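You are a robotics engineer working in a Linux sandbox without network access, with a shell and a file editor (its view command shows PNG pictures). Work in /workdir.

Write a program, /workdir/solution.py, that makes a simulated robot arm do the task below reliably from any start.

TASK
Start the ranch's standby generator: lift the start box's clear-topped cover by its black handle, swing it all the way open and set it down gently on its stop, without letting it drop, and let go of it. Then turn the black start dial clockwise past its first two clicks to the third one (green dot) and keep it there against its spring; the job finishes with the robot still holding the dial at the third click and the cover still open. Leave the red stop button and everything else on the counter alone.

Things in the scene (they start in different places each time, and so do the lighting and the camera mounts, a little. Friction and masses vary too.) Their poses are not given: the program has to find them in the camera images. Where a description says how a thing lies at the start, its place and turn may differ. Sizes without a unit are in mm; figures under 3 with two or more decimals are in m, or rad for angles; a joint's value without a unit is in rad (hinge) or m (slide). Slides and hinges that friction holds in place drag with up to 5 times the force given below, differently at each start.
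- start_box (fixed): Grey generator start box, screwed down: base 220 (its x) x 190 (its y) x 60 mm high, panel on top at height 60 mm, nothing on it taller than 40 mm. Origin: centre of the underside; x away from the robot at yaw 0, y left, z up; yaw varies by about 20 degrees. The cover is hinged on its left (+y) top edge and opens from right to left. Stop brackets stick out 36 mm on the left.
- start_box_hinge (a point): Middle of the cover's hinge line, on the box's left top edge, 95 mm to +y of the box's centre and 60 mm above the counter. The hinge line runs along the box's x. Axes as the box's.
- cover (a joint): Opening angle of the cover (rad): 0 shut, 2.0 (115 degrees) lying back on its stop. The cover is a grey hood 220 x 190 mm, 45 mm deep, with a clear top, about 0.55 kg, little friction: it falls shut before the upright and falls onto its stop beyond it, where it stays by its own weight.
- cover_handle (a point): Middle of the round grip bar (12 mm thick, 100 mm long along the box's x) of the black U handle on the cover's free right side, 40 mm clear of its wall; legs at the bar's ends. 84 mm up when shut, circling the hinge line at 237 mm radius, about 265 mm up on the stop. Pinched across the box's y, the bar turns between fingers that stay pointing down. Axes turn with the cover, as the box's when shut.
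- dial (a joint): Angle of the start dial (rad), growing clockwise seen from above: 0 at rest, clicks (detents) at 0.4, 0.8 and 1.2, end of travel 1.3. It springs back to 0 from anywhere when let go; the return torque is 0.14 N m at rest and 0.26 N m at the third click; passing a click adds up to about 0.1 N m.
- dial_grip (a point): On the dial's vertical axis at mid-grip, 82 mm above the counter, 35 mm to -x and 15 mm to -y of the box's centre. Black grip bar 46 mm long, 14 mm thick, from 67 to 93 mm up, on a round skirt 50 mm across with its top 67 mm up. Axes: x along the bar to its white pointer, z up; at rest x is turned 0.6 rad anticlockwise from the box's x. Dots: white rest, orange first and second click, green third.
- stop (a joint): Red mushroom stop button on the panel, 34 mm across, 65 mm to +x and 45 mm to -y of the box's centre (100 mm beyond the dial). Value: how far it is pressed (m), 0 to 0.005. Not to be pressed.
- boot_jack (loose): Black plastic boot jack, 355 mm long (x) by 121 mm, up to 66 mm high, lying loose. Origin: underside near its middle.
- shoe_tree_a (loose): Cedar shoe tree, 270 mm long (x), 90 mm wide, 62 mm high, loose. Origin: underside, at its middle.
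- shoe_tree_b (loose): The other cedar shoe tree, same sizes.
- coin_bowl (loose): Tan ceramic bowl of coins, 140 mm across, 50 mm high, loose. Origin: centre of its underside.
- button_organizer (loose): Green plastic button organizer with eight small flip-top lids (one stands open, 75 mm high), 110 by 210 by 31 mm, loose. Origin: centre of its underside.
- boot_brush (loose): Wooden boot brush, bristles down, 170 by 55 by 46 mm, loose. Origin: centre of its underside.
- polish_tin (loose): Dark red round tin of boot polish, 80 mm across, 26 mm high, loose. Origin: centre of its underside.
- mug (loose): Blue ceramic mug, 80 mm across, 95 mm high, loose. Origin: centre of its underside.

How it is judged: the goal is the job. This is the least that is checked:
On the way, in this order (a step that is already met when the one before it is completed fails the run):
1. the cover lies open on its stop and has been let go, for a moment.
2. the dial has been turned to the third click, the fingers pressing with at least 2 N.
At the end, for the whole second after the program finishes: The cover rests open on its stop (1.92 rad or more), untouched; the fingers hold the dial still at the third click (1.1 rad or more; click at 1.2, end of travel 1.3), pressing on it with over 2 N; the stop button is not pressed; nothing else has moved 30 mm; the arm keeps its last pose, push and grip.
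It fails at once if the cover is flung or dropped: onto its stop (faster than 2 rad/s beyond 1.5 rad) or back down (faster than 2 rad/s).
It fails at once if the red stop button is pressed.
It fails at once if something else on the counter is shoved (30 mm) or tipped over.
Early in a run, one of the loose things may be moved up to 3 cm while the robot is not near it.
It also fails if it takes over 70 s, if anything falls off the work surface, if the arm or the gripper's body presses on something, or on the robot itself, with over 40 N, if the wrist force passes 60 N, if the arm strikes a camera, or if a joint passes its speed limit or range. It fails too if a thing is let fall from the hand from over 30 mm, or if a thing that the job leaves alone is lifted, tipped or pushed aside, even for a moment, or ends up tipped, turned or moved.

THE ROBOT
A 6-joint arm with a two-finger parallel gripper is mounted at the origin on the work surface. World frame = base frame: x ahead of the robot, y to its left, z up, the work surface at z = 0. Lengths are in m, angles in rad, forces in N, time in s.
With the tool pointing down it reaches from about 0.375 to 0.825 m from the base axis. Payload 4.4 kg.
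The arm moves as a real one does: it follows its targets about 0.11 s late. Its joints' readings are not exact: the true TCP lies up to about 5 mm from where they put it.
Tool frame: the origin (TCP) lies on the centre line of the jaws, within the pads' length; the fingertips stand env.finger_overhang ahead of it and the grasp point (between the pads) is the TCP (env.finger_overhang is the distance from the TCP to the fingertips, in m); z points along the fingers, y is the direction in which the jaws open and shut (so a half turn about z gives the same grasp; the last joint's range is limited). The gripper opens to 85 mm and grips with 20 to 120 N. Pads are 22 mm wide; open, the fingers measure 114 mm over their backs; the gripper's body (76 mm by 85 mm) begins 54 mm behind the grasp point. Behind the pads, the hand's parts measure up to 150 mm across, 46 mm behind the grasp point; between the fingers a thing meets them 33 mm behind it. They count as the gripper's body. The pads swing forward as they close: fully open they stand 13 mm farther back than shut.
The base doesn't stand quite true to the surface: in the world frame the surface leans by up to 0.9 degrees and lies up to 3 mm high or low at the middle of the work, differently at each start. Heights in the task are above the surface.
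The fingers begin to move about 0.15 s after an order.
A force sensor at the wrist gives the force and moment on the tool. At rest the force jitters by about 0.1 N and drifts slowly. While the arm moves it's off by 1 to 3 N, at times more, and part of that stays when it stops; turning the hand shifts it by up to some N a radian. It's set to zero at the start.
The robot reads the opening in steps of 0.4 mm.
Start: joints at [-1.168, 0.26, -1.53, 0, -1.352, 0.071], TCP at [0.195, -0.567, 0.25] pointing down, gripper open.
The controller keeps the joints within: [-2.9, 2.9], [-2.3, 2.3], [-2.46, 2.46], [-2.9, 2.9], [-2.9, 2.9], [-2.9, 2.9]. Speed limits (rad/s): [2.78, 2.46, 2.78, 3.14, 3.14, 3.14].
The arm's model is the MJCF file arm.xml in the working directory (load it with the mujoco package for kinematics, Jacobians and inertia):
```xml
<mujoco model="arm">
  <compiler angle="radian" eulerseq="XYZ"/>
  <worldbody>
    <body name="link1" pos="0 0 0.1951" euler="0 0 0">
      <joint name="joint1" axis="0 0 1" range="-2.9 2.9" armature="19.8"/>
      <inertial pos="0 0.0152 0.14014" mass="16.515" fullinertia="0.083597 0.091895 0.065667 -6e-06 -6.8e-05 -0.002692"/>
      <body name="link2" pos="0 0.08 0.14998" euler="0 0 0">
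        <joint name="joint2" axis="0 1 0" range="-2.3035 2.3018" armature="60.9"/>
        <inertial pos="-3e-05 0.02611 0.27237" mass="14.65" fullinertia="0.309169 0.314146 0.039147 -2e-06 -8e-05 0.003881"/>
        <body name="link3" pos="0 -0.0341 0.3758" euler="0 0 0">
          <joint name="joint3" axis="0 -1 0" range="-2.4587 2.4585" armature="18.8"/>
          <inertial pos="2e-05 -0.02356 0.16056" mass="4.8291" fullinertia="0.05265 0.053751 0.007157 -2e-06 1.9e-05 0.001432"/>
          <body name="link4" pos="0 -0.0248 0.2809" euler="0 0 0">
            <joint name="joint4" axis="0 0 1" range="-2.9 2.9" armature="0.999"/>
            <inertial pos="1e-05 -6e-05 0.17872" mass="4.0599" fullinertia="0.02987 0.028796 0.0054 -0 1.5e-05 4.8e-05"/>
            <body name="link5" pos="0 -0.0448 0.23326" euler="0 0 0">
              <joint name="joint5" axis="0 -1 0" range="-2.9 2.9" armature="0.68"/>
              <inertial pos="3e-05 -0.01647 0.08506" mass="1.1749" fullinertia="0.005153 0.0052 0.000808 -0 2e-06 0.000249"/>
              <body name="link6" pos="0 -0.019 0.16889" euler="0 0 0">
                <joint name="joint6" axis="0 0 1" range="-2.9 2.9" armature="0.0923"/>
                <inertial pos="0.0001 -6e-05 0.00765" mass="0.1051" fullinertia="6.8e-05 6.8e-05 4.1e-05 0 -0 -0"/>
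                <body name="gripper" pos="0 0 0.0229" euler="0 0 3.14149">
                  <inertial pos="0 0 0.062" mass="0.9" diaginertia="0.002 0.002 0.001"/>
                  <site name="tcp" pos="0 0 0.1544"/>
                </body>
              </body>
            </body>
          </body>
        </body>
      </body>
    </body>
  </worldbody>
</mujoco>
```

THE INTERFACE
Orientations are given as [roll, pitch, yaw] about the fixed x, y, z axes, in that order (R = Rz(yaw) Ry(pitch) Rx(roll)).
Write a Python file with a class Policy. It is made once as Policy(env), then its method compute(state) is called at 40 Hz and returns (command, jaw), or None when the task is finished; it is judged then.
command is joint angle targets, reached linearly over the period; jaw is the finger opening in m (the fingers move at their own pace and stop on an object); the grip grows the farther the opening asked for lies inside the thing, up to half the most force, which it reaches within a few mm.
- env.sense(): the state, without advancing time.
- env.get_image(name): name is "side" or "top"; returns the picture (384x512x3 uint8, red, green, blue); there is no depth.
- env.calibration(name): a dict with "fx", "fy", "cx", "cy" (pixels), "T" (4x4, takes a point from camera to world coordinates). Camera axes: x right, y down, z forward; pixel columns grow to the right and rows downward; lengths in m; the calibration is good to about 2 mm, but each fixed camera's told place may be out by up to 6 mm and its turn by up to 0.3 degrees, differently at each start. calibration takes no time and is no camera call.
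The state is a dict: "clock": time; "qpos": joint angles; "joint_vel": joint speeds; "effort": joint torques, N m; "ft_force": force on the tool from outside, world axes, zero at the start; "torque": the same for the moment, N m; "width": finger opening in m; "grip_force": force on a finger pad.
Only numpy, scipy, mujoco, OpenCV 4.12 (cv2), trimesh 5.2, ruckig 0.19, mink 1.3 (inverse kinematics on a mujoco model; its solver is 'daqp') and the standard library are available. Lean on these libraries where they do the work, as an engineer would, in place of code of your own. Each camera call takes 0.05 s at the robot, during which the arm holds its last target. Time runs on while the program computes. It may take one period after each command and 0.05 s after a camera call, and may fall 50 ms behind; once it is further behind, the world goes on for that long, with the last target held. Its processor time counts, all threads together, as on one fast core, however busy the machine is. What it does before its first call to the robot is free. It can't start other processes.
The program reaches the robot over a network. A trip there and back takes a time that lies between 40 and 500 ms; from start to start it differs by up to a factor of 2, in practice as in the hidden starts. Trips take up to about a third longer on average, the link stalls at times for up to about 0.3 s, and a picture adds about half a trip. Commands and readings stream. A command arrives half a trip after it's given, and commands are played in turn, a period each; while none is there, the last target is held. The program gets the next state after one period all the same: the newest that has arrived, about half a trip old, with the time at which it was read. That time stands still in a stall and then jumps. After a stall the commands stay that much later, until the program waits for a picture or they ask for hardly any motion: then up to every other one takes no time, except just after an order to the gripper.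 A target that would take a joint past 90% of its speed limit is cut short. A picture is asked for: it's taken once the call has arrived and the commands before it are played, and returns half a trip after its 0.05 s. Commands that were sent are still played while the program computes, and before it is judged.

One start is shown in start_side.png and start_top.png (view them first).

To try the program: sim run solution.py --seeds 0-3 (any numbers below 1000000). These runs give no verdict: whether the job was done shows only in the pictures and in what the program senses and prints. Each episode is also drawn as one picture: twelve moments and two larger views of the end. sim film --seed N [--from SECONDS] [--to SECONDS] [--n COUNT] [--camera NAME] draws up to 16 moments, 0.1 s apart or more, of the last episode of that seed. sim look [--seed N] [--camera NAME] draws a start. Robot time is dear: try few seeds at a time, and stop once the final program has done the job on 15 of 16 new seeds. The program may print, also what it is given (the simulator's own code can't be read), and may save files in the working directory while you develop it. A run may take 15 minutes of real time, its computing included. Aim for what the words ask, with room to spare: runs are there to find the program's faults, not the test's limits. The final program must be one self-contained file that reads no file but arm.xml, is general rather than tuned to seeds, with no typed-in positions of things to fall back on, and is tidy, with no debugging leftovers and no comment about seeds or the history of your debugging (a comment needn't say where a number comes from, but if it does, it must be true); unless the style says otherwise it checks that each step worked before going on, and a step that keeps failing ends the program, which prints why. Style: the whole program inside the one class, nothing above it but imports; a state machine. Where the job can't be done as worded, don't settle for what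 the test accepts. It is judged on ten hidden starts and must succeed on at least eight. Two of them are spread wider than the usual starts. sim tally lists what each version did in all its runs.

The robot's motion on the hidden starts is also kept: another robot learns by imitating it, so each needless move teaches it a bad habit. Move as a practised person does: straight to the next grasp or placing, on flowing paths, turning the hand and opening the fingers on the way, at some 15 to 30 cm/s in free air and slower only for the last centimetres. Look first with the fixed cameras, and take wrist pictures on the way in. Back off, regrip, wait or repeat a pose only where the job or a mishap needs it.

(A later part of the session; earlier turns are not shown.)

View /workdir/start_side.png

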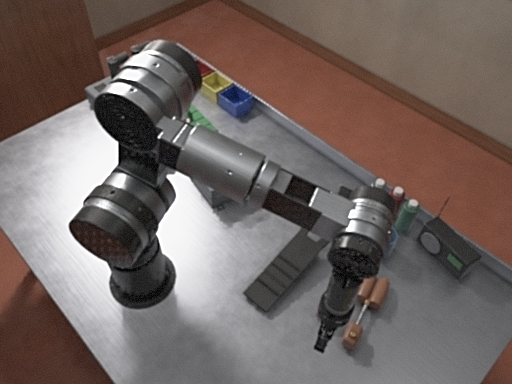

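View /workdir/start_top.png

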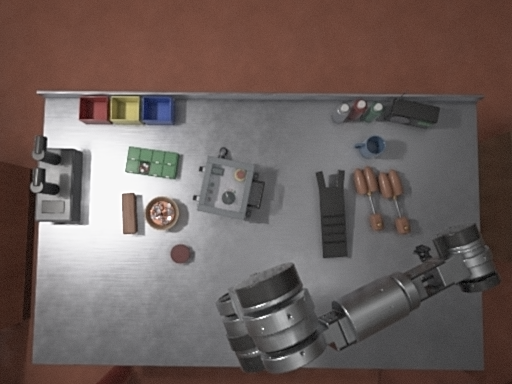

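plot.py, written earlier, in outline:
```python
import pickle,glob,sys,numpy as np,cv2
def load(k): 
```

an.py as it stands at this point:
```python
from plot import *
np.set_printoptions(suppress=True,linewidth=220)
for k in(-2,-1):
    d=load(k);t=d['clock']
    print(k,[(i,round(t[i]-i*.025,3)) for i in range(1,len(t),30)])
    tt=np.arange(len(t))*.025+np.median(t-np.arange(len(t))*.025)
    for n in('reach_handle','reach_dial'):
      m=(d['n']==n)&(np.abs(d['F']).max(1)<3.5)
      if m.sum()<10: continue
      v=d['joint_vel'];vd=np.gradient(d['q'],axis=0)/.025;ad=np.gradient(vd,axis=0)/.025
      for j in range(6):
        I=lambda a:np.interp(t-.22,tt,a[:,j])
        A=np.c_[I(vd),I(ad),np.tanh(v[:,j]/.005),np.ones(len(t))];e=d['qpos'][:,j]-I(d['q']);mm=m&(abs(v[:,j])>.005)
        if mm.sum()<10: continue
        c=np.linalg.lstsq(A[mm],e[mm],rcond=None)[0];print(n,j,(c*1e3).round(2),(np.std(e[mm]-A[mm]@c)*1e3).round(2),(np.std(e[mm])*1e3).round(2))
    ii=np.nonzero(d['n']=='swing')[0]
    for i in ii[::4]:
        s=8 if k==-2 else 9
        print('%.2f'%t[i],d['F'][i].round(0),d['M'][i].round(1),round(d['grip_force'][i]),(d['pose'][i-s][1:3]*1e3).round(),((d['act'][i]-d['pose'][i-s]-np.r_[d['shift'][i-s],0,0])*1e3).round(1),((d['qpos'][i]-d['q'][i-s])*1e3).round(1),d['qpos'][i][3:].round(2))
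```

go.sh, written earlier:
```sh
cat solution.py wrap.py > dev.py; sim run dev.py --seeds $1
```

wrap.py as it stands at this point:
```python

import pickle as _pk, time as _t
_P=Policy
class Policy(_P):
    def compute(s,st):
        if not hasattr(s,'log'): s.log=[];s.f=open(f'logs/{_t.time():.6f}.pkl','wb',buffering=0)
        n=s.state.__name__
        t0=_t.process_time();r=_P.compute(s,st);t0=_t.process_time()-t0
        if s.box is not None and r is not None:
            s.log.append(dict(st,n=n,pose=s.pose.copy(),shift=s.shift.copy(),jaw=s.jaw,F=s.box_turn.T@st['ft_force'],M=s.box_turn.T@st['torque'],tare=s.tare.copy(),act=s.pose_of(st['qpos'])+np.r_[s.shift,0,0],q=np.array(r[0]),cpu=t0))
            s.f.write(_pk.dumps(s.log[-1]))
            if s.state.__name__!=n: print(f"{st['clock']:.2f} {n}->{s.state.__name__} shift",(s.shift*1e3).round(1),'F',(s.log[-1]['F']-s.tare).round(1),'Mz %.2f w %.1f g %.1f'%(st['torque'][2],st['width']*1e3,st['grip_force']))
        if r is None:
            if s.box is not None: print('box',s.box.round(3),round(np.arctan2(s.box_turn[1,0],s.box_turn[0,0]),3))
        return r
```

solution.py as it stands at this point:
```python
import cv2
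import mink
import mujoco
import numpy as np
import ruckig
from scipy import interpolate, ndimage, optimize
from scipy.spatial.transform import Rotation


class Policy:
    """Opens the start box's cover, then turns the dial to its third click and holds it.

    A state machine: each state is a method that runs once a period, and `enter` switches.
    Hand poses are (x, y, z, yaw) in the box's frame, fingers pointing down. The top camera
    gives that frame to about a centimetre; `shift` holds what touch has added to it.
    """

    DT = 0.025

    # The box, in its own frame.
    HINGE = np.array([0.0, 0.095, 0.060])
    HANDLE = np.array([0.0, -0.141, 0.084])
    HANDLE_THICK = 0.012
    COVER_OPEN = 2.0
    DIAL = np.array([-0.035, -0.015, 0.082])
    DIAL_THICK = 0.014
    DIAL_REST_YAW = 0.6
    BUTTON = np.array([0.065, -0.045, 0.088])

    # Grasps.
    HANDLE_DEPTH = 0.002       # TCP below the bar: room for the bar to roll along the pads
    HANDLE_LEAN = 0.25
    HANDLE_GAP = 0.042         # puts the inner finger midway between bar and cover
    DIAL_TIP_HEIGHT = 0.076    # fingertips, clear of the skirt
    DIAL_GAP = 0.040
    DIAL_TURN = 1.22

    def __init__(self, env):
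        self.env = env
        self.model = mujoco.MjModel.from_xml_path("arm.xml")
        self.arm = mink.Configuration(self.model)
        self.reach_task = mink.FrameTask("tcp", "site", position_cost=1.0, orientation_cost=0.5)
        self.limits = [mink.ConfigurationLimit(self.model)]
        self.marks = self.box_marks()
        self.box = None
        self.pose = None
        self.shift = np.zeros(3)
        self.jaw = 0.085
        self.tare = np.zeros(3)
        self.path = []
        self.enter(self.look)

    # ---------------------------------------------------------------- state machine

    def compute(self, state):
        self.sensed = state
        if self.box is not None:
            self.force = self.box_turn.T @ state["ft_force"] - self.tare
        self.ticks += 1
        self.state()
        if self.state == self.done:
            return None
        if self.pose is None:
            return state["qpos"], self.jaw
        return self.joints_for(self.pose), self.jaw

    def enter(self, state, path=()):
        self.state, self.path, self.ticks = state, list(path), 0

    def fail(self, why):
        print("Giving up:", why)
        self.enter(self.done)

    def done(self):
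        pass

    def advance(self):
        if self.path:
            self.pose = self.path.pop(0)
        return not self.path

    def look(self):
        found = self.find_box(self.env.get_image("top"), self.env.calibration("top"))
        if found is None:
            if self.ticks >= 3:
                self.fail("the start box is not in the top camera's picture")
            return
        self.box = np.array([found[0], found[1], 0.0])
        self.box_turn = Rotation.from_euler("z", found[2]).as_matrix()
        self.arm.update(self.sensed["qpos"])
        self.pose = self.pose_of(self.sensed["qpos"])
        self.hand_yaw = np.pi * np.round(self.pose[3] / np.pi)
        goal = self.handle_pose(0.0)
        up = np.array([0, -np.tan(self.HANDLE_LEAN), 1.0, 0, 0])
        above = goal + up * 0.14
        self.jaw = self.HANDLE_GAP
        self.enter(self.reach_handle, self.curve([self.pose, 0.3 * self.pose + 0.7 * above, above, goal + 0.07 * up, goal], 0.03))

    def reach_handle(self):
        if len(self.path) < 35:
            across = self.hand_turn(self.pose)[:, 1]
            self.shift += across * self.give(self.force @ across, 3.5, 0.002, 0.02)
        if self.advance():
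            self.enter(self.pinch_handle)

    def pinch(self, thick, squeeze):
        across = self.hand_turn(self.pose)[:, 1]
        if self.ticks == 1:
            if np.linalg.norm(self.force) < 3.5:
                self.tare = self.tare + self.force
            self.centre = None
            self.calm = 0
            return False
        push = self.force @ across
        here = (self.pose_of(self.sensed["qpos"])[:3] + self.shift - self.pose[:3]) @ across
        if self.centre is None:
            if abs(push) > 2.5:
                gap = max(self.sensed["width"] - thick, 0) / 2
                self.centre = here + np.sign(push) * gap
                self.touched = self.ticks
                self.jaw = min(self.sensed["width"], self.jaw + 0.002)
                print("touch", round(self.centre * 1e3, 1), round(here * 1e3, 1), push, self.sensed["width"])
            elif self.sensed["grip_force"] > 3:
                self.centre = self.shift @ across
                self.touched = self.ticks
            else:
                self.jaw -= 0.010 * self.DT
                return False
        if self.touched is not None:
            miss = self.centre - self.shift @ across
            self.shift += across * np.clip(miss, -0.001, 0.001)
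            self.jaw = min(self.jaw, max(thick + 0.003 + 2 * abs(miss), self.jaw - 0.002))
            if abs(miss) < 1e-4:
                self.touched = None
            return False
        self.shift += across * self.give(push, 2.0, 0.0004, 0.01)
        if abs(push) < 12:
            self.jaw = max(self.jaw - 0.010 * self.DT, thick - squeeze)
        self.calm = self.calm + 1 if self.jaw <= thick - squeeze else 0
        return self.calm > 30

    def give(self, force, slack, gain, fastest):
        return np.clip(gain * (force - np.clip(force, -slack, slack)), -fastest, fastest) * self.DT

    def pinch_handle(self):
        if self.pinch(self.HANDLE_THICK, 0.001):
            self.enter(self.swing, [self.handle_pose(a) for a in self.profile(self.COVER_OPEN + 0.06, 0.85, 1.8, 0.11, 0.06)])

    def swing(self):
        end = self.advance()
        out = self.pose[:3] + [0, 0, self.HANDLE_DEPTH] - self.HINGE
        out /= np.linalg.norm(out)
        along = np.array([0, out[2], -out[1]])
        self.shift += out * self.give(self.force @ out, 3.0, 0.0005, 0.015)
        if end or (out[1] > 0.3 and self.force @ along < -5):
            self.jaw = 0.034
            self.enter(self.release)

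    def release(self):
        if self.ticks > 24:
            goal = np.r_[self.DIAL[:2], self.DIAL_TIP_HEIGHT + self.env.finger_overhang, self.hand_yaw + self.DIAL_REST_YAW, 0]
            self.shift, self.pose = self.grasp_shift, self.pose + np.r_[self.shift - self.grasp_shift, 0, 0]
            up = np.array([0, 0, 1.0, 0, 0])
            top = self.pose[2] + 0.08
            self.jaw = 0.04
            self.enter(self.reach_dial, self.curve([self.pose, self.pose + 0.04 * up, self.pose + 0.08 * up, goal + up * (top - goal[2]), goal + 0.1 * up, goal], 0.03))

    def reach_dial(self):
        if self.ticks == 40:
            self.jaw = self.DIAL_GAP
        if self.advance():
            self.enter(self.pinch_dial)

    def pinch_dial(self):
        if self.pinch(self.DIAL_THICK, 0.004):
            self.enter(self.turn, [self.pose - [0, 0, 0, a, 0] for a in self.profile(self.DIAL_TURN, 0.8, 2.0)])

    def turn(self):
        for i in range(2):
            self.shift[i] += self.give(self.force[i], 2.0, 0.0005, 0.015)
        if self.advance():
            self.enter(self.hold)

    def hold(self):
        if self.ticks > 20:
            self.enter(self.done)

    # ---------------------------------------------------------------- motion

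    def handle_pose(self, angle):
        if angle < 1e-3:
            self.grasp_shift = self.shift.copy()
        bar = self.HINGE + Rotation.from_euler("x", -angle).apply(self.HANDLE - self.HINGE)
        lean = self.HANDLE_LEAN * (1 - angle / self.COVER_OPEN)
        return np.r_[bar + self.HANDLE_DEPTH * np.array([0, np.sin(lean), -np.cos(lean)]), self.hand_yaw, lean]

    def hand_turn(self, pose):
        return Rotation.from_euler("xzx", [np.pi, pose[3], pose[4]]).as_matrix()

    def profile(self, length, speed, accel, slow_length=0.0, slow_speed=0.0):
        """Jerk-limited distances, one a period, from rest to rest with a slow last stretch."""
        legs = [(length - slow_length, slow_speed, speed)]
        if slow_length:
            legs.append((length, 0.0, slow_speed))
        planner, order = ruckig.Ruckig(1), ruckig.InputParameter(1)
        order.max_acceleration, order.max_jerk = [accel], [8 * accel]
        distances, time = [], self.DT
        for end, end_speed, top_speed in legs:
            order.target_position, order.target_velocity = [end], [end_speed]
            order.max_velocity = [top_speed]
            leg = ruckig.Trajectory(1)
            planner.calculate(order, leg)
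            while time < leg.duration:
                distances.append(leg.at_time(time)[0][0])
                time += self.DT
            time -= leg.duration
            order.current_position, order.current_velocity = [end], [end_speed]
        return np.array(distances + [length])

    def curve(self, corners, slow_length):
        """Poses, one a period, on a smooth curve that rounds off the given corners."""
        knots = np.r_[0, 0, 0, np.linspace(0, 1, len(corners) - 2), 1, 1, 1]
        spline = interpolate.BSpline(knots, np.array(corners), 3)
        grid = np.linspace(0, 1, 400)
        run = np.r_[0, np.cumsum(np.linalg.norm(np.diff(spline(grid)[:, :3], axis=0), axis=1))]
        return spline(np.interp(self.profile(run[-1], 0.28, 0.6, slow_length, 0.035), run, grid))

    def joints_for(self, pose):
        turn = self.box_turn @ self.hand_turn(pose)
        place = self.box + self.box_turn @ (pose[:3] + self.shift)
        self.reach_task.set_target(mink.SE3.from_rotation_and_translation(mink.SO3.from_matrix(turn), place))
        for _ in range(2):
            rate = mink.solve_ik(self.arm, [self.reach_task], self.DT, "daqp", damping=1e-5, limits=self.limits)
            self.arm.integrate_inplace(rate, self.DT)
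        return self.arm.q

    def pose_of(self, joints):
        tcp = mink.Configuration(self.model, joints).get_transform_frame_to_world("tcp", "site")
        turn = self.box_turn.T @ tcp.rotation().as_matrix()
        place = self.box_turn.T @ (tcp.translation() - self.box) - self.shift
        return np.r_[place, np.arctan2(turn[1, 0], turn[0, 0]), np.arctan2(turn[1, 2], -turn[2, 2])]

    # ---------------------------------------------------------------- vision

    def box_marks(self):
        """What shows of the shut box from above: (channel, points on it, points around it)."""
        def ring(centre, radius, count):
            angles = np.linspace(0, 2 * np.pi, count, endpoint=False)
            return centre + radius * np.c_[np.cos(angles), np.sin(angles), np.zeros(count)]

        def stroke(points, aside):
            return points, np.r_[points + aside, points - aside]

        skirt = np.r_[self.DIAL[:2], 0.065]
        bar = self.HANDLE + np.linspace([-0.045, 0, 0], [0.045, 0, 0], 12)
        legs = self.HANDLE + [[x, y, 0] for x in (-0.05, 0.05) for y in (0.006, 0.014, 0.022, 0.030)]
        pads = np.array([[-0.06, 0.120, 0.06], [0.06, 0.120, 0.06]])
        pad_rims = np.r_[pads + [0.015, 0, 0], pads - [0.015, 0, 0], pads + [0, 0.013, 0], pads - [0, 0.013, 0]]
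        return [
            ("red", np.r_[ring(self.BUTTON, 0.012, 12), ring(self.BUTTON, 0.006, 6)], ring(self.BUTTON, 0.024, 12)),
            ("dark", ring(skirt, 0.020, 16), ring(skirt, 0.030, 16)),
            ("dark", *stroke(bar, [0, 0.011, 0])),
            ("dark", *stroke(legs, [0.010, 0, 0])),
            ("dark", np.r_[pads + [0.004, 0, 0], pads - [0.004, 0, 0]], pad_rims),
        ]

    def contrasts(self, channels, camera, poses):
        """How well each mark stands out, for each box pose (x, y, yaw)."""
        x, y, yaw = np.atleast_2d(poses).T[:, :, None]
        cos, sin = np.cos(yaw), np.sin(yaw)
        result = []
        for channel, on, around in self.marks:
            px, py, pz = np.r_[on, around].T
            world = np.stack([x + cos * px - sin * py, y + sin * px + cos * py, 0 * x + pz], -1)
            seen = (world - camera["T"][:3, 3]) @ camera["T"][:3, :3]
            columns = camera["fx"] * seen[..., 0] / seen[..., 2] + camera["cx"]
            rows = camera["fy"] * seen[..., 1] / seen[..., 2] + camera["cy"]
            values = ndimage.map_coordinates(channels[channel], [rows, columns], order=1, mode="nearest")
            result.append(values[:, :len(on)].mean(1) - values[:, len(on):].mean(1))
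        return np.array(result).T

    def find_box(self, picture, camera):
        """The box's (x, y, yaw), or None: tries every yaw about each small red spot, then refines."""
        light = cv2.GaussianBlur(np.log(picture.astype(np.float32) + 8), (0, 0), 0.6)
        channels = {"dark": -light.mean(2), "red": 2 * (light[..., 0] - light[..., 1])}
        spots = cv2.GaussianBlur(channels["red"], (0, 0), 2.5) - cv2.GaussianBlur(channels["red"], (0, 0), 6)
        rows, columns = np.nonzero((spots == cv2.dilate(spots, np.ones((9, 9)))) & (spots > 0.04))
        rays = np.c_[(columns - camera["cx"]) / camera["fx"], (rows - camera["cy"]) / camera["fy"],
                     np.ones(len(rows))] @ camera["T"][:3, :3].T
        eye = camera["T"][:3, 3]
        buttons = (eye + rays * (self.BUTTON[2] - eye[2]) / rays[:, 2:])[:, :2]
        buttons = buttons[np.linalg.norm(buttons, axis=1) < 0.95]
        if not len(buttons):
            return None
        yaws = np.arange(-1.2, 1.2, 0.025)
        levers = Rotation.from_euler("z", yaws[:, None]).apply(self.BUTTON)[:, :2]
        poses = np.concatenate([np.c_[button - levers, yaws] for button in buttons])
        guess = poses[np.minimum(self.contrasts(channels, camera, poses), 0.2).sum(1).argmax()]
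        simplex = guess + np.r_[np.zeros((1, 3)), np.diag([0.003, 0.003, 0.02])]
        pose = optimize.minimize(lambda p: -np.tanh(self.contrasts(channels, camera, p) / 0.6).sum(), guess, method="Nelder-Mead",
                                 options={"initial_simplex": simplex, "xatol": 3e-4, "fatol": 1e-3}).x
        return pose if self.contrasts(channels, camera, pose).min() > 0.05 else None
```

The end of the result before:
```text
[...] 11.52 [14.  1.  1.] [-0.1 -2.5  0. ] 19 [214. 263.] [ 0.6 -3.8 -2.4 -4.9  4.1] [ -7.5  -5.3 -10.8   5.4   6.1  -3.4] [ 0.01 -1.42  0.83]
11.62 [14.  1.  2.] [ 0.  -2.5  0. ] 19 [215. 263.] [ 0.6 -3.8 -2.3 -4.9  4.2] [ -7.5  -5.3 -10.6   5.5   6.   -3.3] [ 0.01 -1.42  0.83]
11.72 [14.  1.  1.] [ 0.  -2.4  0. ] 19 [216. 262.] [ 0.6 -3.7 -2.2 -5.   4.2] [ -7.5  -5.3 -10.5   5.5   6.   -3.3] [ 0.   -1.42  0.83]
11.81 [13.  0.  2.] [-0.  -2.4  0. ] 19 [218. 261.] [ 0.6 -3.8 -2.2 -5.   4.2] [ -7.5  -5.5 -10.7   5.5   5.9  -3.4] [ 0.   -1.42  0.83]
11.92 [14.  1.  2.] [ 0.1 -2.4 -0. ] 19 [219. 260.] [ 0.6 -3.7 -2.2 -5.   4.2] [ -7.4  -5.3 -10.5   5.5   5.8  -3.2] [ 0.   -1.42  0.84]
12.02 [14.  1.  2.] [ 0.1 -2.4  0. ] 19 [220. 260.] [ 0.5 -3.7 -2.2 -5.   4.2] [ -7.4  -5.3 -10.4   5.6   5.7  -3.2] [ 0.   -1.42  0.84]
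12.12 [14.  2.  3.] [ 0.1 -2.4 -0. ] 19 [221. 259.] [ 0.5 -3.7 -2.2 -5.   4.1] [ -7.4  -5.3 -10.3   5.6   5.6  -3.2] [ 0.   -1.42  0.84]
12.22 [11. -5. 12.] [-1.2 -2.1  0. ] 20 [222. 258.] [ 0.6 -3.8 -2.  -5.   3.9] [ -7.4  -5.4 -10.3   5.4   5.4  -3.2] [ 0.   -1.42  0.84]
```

```bash
cd /workdir; cat > an.py <<'E'
from plot import *
o=[]
for k,n,a,b in((-2,'pinch_handle',0,0),(-1,'pinch_handle',80,0),(-1,'pinch_dial',90,0)):
    d=load(k);ii=np.nonzero(d['n']==n)[0][a:-1];t=d['clock'][ii]
    o.append(panel(t,[d['shift'][ii,1]*1e3,(d['act']-d['pose'])[ii,1]*1e3,d['F'][ii,1]/5],['cmd y','act y','F/5'],d['n'][ii]))
    o.append(panel(t,[(d['q'][ii,0]-d['q'][ii[0],0])*1e3,(d['qpos'][ii,0]-d['q'][ii[0],0])*1e3,d['effort'][ii,0]],['cmd q1','act q1','effort'],d['n'][ii]))
cv2.imwrite('m.png',np.vstack(o))
E
python an.py
```

View /workdir/m.png

View /workdir/pics/film_32_0.png

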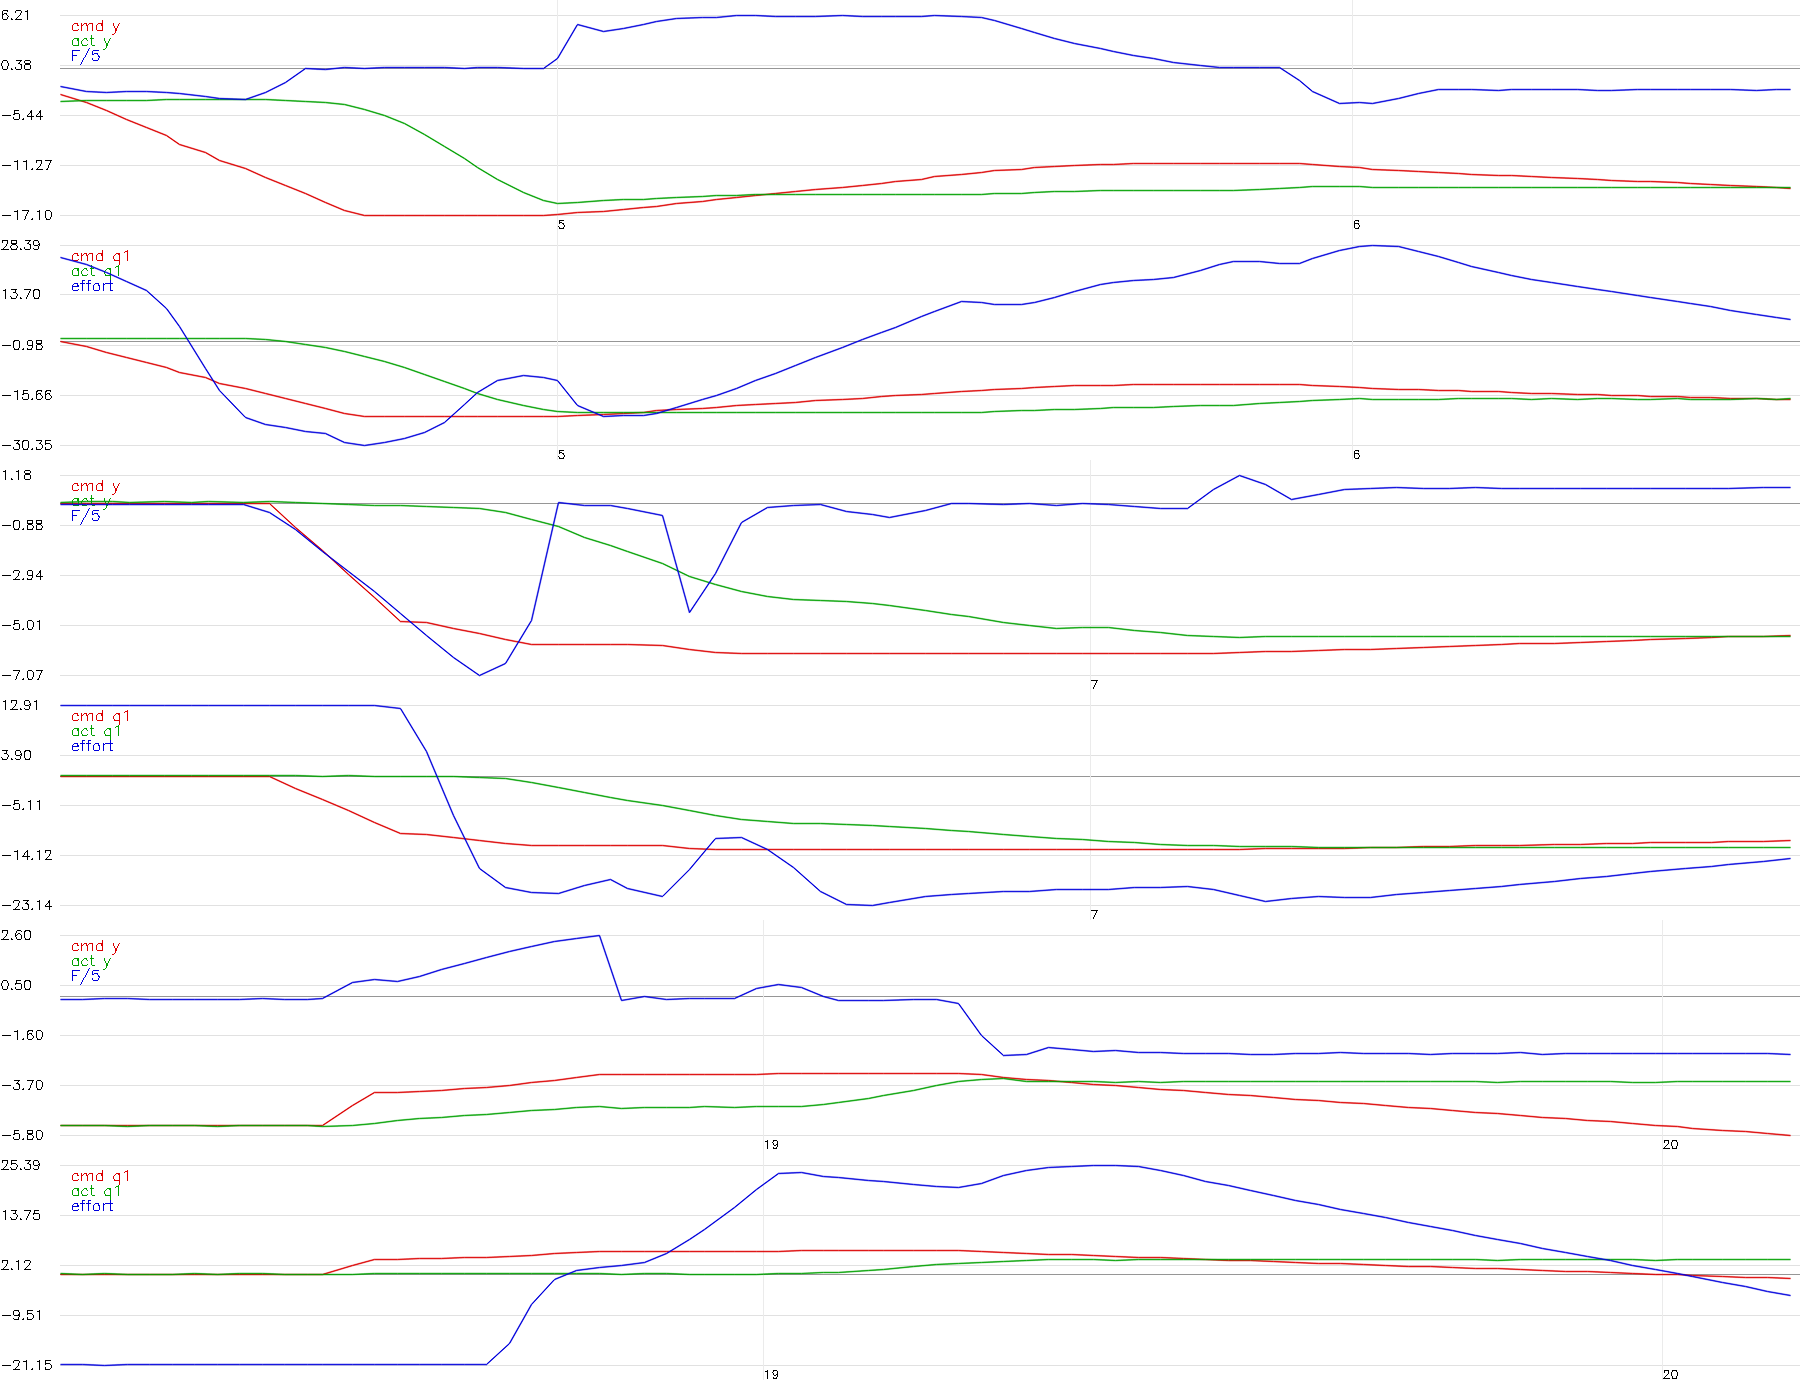

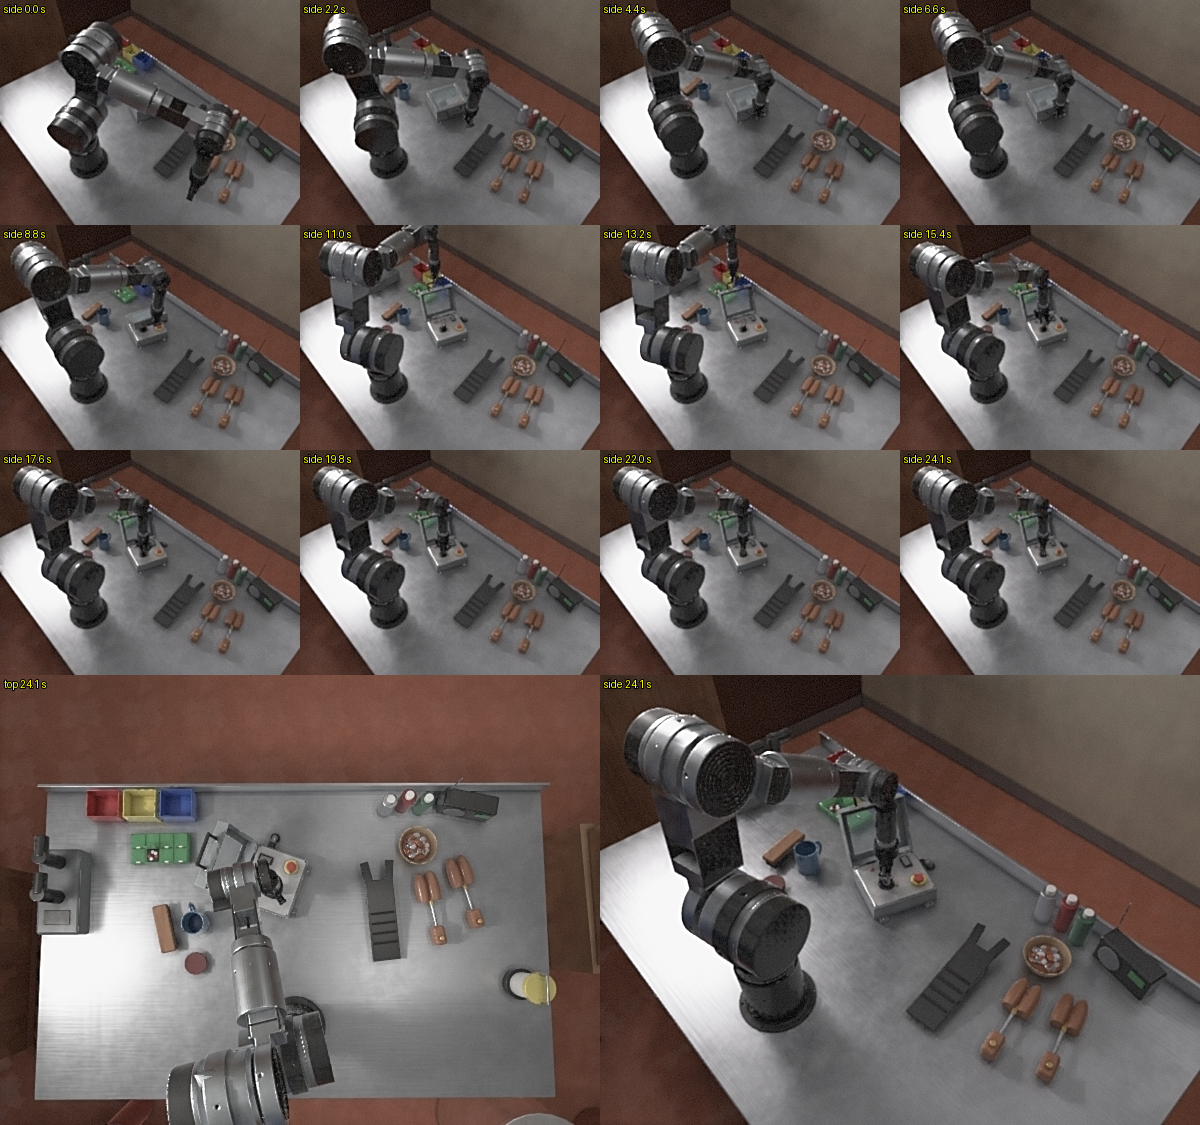

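```bash
cd /workdir; python - <<'E'
s=open('solution.py').read()
vision=s[s.index('    # ---------------------------------------------------------------- vision'):]
profile=s[s.index('    def profile('):s.index('    def curve(')]
head='''import cv2
import mink
import mujoco
import numpy as np
import ruckig
from scipy import interpolate, ndimage, optimize
from scipy.spatial.transform import Rotation


class Policy:
    """Opens the start box's cover, then turns the dial to its third click and holds it.

    A state machine; each state is a method that runs once a period:
        look -> reach -> feel -> grip -> swing -> set_down
             -> reach -> feel -> grip -> turn -> hold -> done

    A hand pose is (x, y, z, yaw, lean) in the box's frame; lean tips the hand about the
    box's x, away from the hinge. The top camera places that frame to about a centimetre,
    and `shift` holds the correction found by touch.
    """

    DT = 0.025
    TRIES = 3

    # The box, in its own frame.
    HINGE = np.array([0.0, 0.095, 0.060])
    HANDLE = np.array([0.0, -0.141, 0.084])
    DIAL = np.array([-0.035, -0.015, 0.082])
    BUTTON = np.array([0.065, -0.045, 0.088])
    DIAL_REST_YAW = 0.6

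    # The hand.
    HAND_YAW = np.pi            # jaws across the box's y, last joint near the middle of its range
    SENSOR_TO_TCP = 0.177
    CLOSING_LEAD = 0.0022       # the jaw order's most lead on the fingers: bounds a one-sided push

    # The cover.
    LEAN_SHUT = 0.3             # keeps the inner finger's knuckle off the cover's edge
    LEAN_OPEN = 0.1
    DEPTH_SHUT = 0.002          # how far the bar lies behind the TCP
    DEPTH_OPEN = 0.006
    EASE_ANGLE = 1.87           # from here the fingers part, and the cover leans on the leading one
    LAST_ANGLE = 1.97           # the hand stops short; the leading finger covers the rest
    RELEASE_GAP = 0.040

    # The dial.
    TIP_HEIGHT = 0.077          # fingertips, clear of the skirt
    DIAL_TURN = 1.22

    # Grasps: the thing's thickness, the opening on the way in and to hold, the least force on
    # each pad, and the way to shift the box's frame for a miss measured across the jaws.
    # The handle is held lightly so that it can turn between the pads. It fixes y, so a miss
    # at the dial lies mostly in x.
    GRASPS = {
        "handle": dict(thick=0.012, gap=0.040, hold=0.0115, force=3.0, way=(0.0, 1.0, 0.0)),
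        "dial": dict(thick=0.014, gap=0.036, hold=0.0110, force=20.0, way=(-1.0, 0.3, 0.0)),
    }

    def __init__(self, env):
        self.env = env
        self.model = mujoco.MjModel.from_xml_path("arm.xml")
        self.arm = mink.Configuration(self.model)
        self.arm_as_read = mink.Configuration(self.model)
        self.tcp_task = mink.FrameTask("tcp", "site", position_cost=1.0, orientation_cost=0.5)
        self.limits = [mink.ConfigurationLimit(self.model)]
        self.marks = self.box_marks()
        self.box, self.box_turn = None, np.eye(3)
        self.shift = np.zeros(3)
        self.pose, self.jaw = None, 0.085
        self.thing = "handle"
        self.force_zero, self.moment_zero = np.zeros(3), np.zeros(3)
        self.mishaps = {}
        self.enter(self.look)

    def compute(self, state):
        self.sensed = state
        self.force = self.box_turn.T @ (state["ft_force"] - self.force_zero)
        self.moment = self.box_turn.T @ (state["torque"] - self.moment_zero)
        self.ticks += 1
        if self.path:
            self.pose = self.path.pop(0)
        self.state()
        if self.state == self.done:
            return None
        return (state["qpos"] if self.pose is None else self.joints_for(self.pose)), self.jaw

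    def enter(self, state, path=None):
        """Switches state; a path, one pose a period, replaces the one being played."""
        self.state, self.ticks, self.streak = state, 0, 0
        if path is not None or self.pose is None:
            self.path = [] if path is None else list(path)

    def lasts(self, condition, periods):
        """True once the condition has held for so many periods on end (one use per state)."""
        self.streak = self.streak + 1 if condition else 0
        return self.streak >= periods

    def may_retry(self, why):
        self.mishaps[why] = self.mishaps.get(why, 0) + 1
        if self.mishaps[why] >= self.TRIES:
            self.give_up(why)
            return False
        print("Trying again:", why)
        return True

    def give_up(self, why):
        print("Giving up:", why)
        self.enter(self.done)

    # ---------------------------------------------------------------- states

    def look(self):
        """Finds the box, once the arm is out of the picture, and sets off for the handle."""
        if self.path:
            return
        found = self.find_box(self.env.get_image("top"), self.env.calibration("top"))
        if found is None:
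            self.may_retry("the shut start box is not in the top camera's picture")
            return
        if self.pose is None:
            self.arm.update(self.sensed["qpos"])
        self.box = np.r_[found[:2], 0.0]
        self.box_turn = Rotation.from_euler("z", found[2]).as_matrix()
        self.shift = np.zeros(3)
        self.pose = self.lookout = self.pose_of(self.arm)
        above = self.backed_off(self.grasp_pose(), 0.15)
        self.jaw = self.GRASPS["handle"]["gap"]
        self.go_to_grasp([self.pose, 0.3 * self.pose + 0.7 * above, above], 0.07)

    def reach(self):
        """Brings the open fingers astride the thing, watching for a bump on the last stretch."""
        close = np.linalg.norm((self.pose - self.grasp_pose())[:3]) < 0.05
        if close and np.linalg.norm(self.force) > 5.0:
            if self.may_retry(f"a finger bumps on the way to the {self.thing}"):
                self.enter(self.dodge, self.dodge_path())
            return
        self.zero_sensor()
        if len(self.path) < 4:
            self.enter(self.feel)

    def dodge(self):
        """Backs out of a bump, to one side, then goes in again."""
        if not self.path and np.linalg.norm(self.force) < 4.0:
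            self.enter(self.reach, self.line(self.pose, self.grasp_pose(), 0.03))
        elif self.ticks > 80:
            self.give_up(f"a finger is stuck at the {self.thing}")

    def feel(self):
        """Closes until a pad touches; the opening then tells where the thing's middle is."""
        grasp, width = self.GRASPS[self.thing], self.sensed["width"]
        push = self.force @ self.across()
        if self.sensed["grip_force"] > 1.0:
            side = np.sign(push) if abs(push) > 1.0 else 0.0
            miss = self.off_pose() + side * max(width - grasp["thick"], 0.0) / 2
            self.move_frame(miss)
            self.jaw = max(self.jaw, width - 0.001)
            self.enter(self.grip)
        elif width < grasp["thick"] - 0.002 or self.ticks > 400:
            self.start_over(f"the fingers find no {self.thing}")
        else:
            self.zero_sensor()
            self.jaw = min(self.jaw, max(self.jaw - 0.012 * self.DT, width - self.CLOSING_LEAD))

    def grip(self):
        """Finishes closing as the hand arrives over the thing's middle."""
        grasp, width = self.GRASPS[self.thing], self.sensed["width"]
        push = self.force @ self.across()
        settled = self.ticks * self.DT > 0.9
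        room = 0.0 if settled else 2 * max(abs(self.off_pose()) - 0.0007, 0.0)
        if settled:
            self.shift += self.way() * self.yielding(push, 10.0)
        if abs(push) < 20.0:
            self.jaw = min(self.jaw, grasp["hold"] + room)
        held = (self.jaw <= grasp["hold"] and abs(width - grasp["thick"]) < 0.002
                and self.sensed["grip_force"] > grasp["force"] and abs(push) < 20.0)
        if not self.lasts(held, 3):
            if self.ticks > 160:
                self.start_over(f"no good grip on the {self.thing}")
        elif self.thing == "handle":
            self.shift_at_handle = self.shift.copy()
            self.angles = self.profile(self.LAST_ANGLE, 0.7, 1.0, 0.09, 0.15)
            self.enter(self.swing, [self.handle_pose(angle) for angle in self.angles])
        else:
            angles = self.profile(self.DIAL_TURN, 0.8, 2.0)
            self.enter(self.turn, [self.pose - [0, 0, 0, angle, 0] for angle in angles])

    def swing(self):
        """Carries the handle round the hinge, giving way along the radius."""
        outward = self.pose[:3] - self.HINGE
        outward /= np.linalg.norm(outward)
        self.shift += outward * self.yielding(self.force @ outward, 8.0)
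        if self.lasts(self.sensed["grip_force"] < 0.2, 12):
            self.give_up("the handle slipped out of the fingers")
        elif self.angles[self.ticks - 1] >= self.EASE_ANGLE:
            self.enter(self.set_down)

    def set_down(self):
        """Parts the fingers slowly, lowering the cover until its stop takes the weight."""
        self.jaw = min(self.jaw + 0.035 * self.DT, self.RELEASE_GAP)
        free = self.sensed["width"] > self.RELEASE_GAP - 0.008 and self.sensed["grip_force"] < 0.1
        if self.lasts(free and not self.path, 2):
            self.pose = self.pose + np.r_[self.shift - self.shift_at_handle, 0, 0]
            self.shift = self.shift_at_handle
            self.thing = "dial"
            clear = self.backed_off(self.pose, 0.085)
            above = self.backed_off(self.grasp_pose(), clear[2] - self.grasp_pose()[2])
            self.go_to_grasp([self.pose, self.backed_off(self.pose, 0.04), clear, above], 0.11)
        elif self.ticks > 120:
            self.give_up("the cover does not come to rest on its stop")

    def turn(self):
        """Turns the hand about the dial's axis, giving way sideways."""
        self.shift[:2] += self.yielding(self.force[:2], 6.0)
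        if not self.path:
            self.enter(self.hold)

    def hold(self):
        """Ends once the hand stands at the third click and feels the spring."""
        turned = self.grasp_pose()[3] - self.pose_of(self.arm_as_read, self.sensed["qpos"])[3]
        holding = (abs(turned - self.DIAL_TURN) < 0.03 and 0.12 < self.moment[2] < 0.6
                   and self.sensed["grip_force"] > self.GRASPS["dial"]["force"])
        if self.lasts(holding, 10):
            print("The cover is open and the dial is held at its third click.")
            self.enter(self.done)
        elif self.ticks > 80:
            self.turn_back()

    def let_go(self):
        """Opens the fingers after a failed grasp and backs out for another."""
        if self.path:
            return
        gap = self.GRASPS[self.thing]["gap"]
        self.jaw = gap
        if self.sensed["width"] < gap - 0.002:
            if self.ticks > 200:
                self.give_up("the fingers do not open")
        elif self.thing == "handle":
            out = [self.backed_off(self.pose, distance) for distance in (0.0, 0.07, 0.15)]
            self.enter(self.look, self.curve(out + [self.lookout]))
        else:
            self.enter(self.dodge, self.line(self.pose, self.backed_off(self.pose, 0.03), 0.1))

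    def done(self):
        """The final state: `compute` returns None."""

    # ---------------------------------------------------------------- transitions

    def go_to_grasp(self, corners, straight):
        """Sets off round the corners to the grasp, ending straight along the fingers."""
        goal = self.grasp_pose()
        self.enter(self.reach, self.curve(corners + [self.backed_off(goal, straight), goal], 0.028))

    def start_over(self, why):
        if self.may_retry(why):
            self.enter(self.let_go, [])

    def turn_back(self):
        if self.may_retry("the dial is not felt at its third click"):
            self.enter(self.let_go, [self.pose + [0, 0, 0, angle, 0]
                                     for angle in self.profile(self.DIAL_TURN, 0.8, 2.0)])

    def dodge_path(self):
        """Shifts the frame the way a bump points and returns the path out of it."""
        sideways, along = self.hand_turn(self.pose).T[1:]
        lateral, axial = self.force @ sideways, -self.force @ along
        if abs(lateral) > 0.35 * axial:
            side = np.sign(lateral)
        else:
            # A fingertip stands on the thing: the moment about the tips tells which one.
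            lever = (self.SENSOR_TO_TCP + self.env.finger_overhang) * along
            side = -np.sign((self.moment - np.cross(lever, self.force)) @ np.cross(sideways, along))
        step = self.way() * side * 0.010
        self.shift += step
        start = self.pose_of(self.arm_as_read, self.sensed["qpos"])
        start = self.backed_off(start, 0.004)
        out = self.backed_off(self.grasp_pose(), np.linalg.norm((self.pose - self.grasp_pose())[:3]) + 0.018)
        self.pose = start
        return self.line(start, out, 0.1)

    # ---------------------------------------------------------------- touch

    def zero_sensor(self):
        """Lets the sensor's zero follow its drift while nothing touches the fingers."""
        if self.sensed["grip_force"] < 0.1:
            self.force_zero += 0.08 * (self.sensed["ft_force"] - self.force_zero)
            self.moment_zero += 0.08 * (self.sensed["torque"] - self.moment_zero)

    def across(self):
        return self.hand_turn(self.pose)[:, 1]

    def way(self):
        """The shift that moves the hand one unit across the jaws."""
        way = np.array(self.GRASPS[self.thing]["way"])
        return way / (way @ self.across())

    def off_pose(self):
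        """How far the hand stands from its ordered place, across the jaws."""
        return (self.pose_of(self.arm_as_read, self.sensed["qpos"]) - self.pose)[:3] @ self.across()

    def move_frame(self, miss):
        self.shift += self.way() * miss

    def yielding(self, force, slack):
        """One period's step away from the part of a force that exceeds the slack."""
        return np.clip(0.0006 * (force - np.clip(force, -slack, slack)), -0.015, 0.015) * self.DT

    # ---------------------------------------------------------------- motion

    def grasp_pose(self):
        if self.thing == "handle":
            return self.handle_pose(0.0)
        height = self.TIP_HEIGHT + self.env.finger_overhang
        return np.r_[self.DIAL[:2], height, self.HAND_YAW + self.DIAL_REST_YAW, 0.0]

    def handle_pose(self, angle):
        """The hand's pose on the handle with the cover open by this angle."""
        bar = self.HINGE + Rotation.from_euler("x", -angle).apply(self.HANDLE - self.HINGE)
        lean = np.interp(angle, [0.0, self.LAST_ANGLE], [self.LEAN_SHUT, self.LEAN_OPEN])
        depth = np.interp(angle, [1.0, self.LAST_ANGLE], [self.DEPTH_SHUT, self.DEPTH_OPEN])
        return self.backed_off(np.r_[bar, self.HAND_YAW, lean], -depth)

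    def backed_off(self, pose, distance):
        """The pose drawn back along the fingers."""
        return pose + distance * np.array([0.0, -np.sin(pose[4]), np.cos(pose[4]), 0.0, 0.0])

    def hand_turn(self, pose):
        return Rotation.from_euler("xzx", [np.pi, pose[3], pose[4]]).as_matrix()

'''+profile+'''    def line(self, start, end, speed):
        length = np.linalg.norm((end - start)[:3])
        return start + np.outer(self.profile(length, speed, 0.6) / length, end - start)

    def curve(self, corners, slow_length=0.0):
        """Poses, one a period, on a smooth curve that rounds off the given corners."""
        knots = np.r_[0, 0, 0, np.linspace(0, 1, len(corners) - 2), 1, 1, 1]
        spline = interpolate.BSpline(knots, np.array(corners), 3)
        grid = np.linspace(0, 1, 400)
        run = np.r_[0, np.cumsum(np.linalg.norm(np.diff(spline(grid)[:, :3], axis=0), axis=1))]
        distances = self.profile(run[-1], 0.28, 0.6, slow_length, 0.035 if slow_length else 0.0)
        return spline(np.interp(distances, run, grid))

    def joints_for(self, pose):
        turn = mink.SO3.from_matrix(self.box_turn @ self.hand_turn(pose))
        place = self.box + self.box_turn @ (pose[:3] + self.shift)
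        self.tcp_task.set_target(mink.SE3.from_rotation_and_translation(turn, place))
        for _ in range(2):
            rates = mink.solve_ik(self.arm, [self.tcp_task], self.DT, "daqp", 1e-5, limits=self.limits)
            self.arm.integrate_inplace(rates, self.DT)
        return self.arm.q

    def pose_of(self, arm, joints=None):
        arm.update(joints)
        tcp = arm.get_transform_frame_to_world("tcp", "site")
        turn = self.box_turn.T @ tcp.rotation().as_matrix()
        place = self.box_turn.T @ (tcp.translation() - self.box) - self.shift
        yaw = np.arctan2(turn[1, 0], turn[0, 0]) % (2 * np.pi)
        return np.r_[place, yaw, np.arctan2(turn[1, 2], -turn[2, 2])]

'''
open('solution.py','w').write(head+vision)
s=open('wrap.py').read()
s=s.replace("s.tare.copy()","0").replace("-s.tare","").replace("s.pose_of(st","s.pose_of(s.arm_as_read,st")
s=s.replace("        if r is None:\n","""        if r is None:
            P={}
            for l in s.log: P.setdefault(l['n'],[]).append(np.linalg.norm(l['F']))
            print('peaks',{k:round(max(v)) for k,v in P.items()})
""")
open('wrap.py','w').write(s)
E
sh go.sh 0-1; python plot.py -2 -1
```

View /workdir/m.png

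```text
seed 0: stopped at 6.43 s: the force at the wrist passed 60 N (6.43 s, 0.12 s of it while the program computed)
  peaks (forces smoothed over 0.04 s; joint_speed as a share of its limit): {'wrist_N': 64.66, 'joint_speed': 0.5}
  printed:
    0.00 look->reach shift [0. 0. 0.] F [0. 0. 0.] Mz 0.00 w 85.6 g 0.0
    3.87 reach->feel shift [0. 0. 0.] F [ 0.8 -0.7 -0.2] Mz -0.00 w 40.0 g 0.0
    4.64 feel->grip shift [ 0. -5.  0.] F [0.3 2.  3. ] Mz 0.01 w 35.8 g 1.7
seed 1: stopped at 11.24 s: the force at the wrist passed 60 N (11.24 s, 0.11 s of it while the program computed)
  peaks (forces smoothed over 0.04 s; joint_speed as a share of its limit): {'wrist_N': 60.24, 'joint_speed': 0.34}
  printed:
    0.00 look->reach shift [0. 0. 0.] F [0. 0. 0.] Mz 0.00 w 85.6 g 0.0
    Trying again: a finger bumps on the way to the handle
    3.91 reach->dodge shift [  0.  -10.5   0. ] F [-0.9 -4.8  2.4] Mz -0.02 w 40.0 g 2.2
    4.35 dodge->reach shift [  0.  -10.5   0. ] F [-0.3  0.2  0.3] Mz 0.00 w 40.0 g 0.0
    5.42 reach->feel shift [  0.  -10.5   0. ] F [-0.4  0.  -0.3] Mz 0.00 w 40.0 g 0.0
    7.73 feel->grip shift [  0.  -15.2   0. ] F [-0.6 -4.8 -0.6] Mz -0.03 w 21.1 g 2.6
    8.57 grip->swing shift [  0.  -15.2   0. ] F [  1.8 -10.    2.5] Mz -0.19 w 11.7 g 8.6
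seed 0 drawn, picture: /workdir/pics/film_34_0.png
seed 1 drawn, picture: /workdir/pics/film_34_1.png
2 run
```

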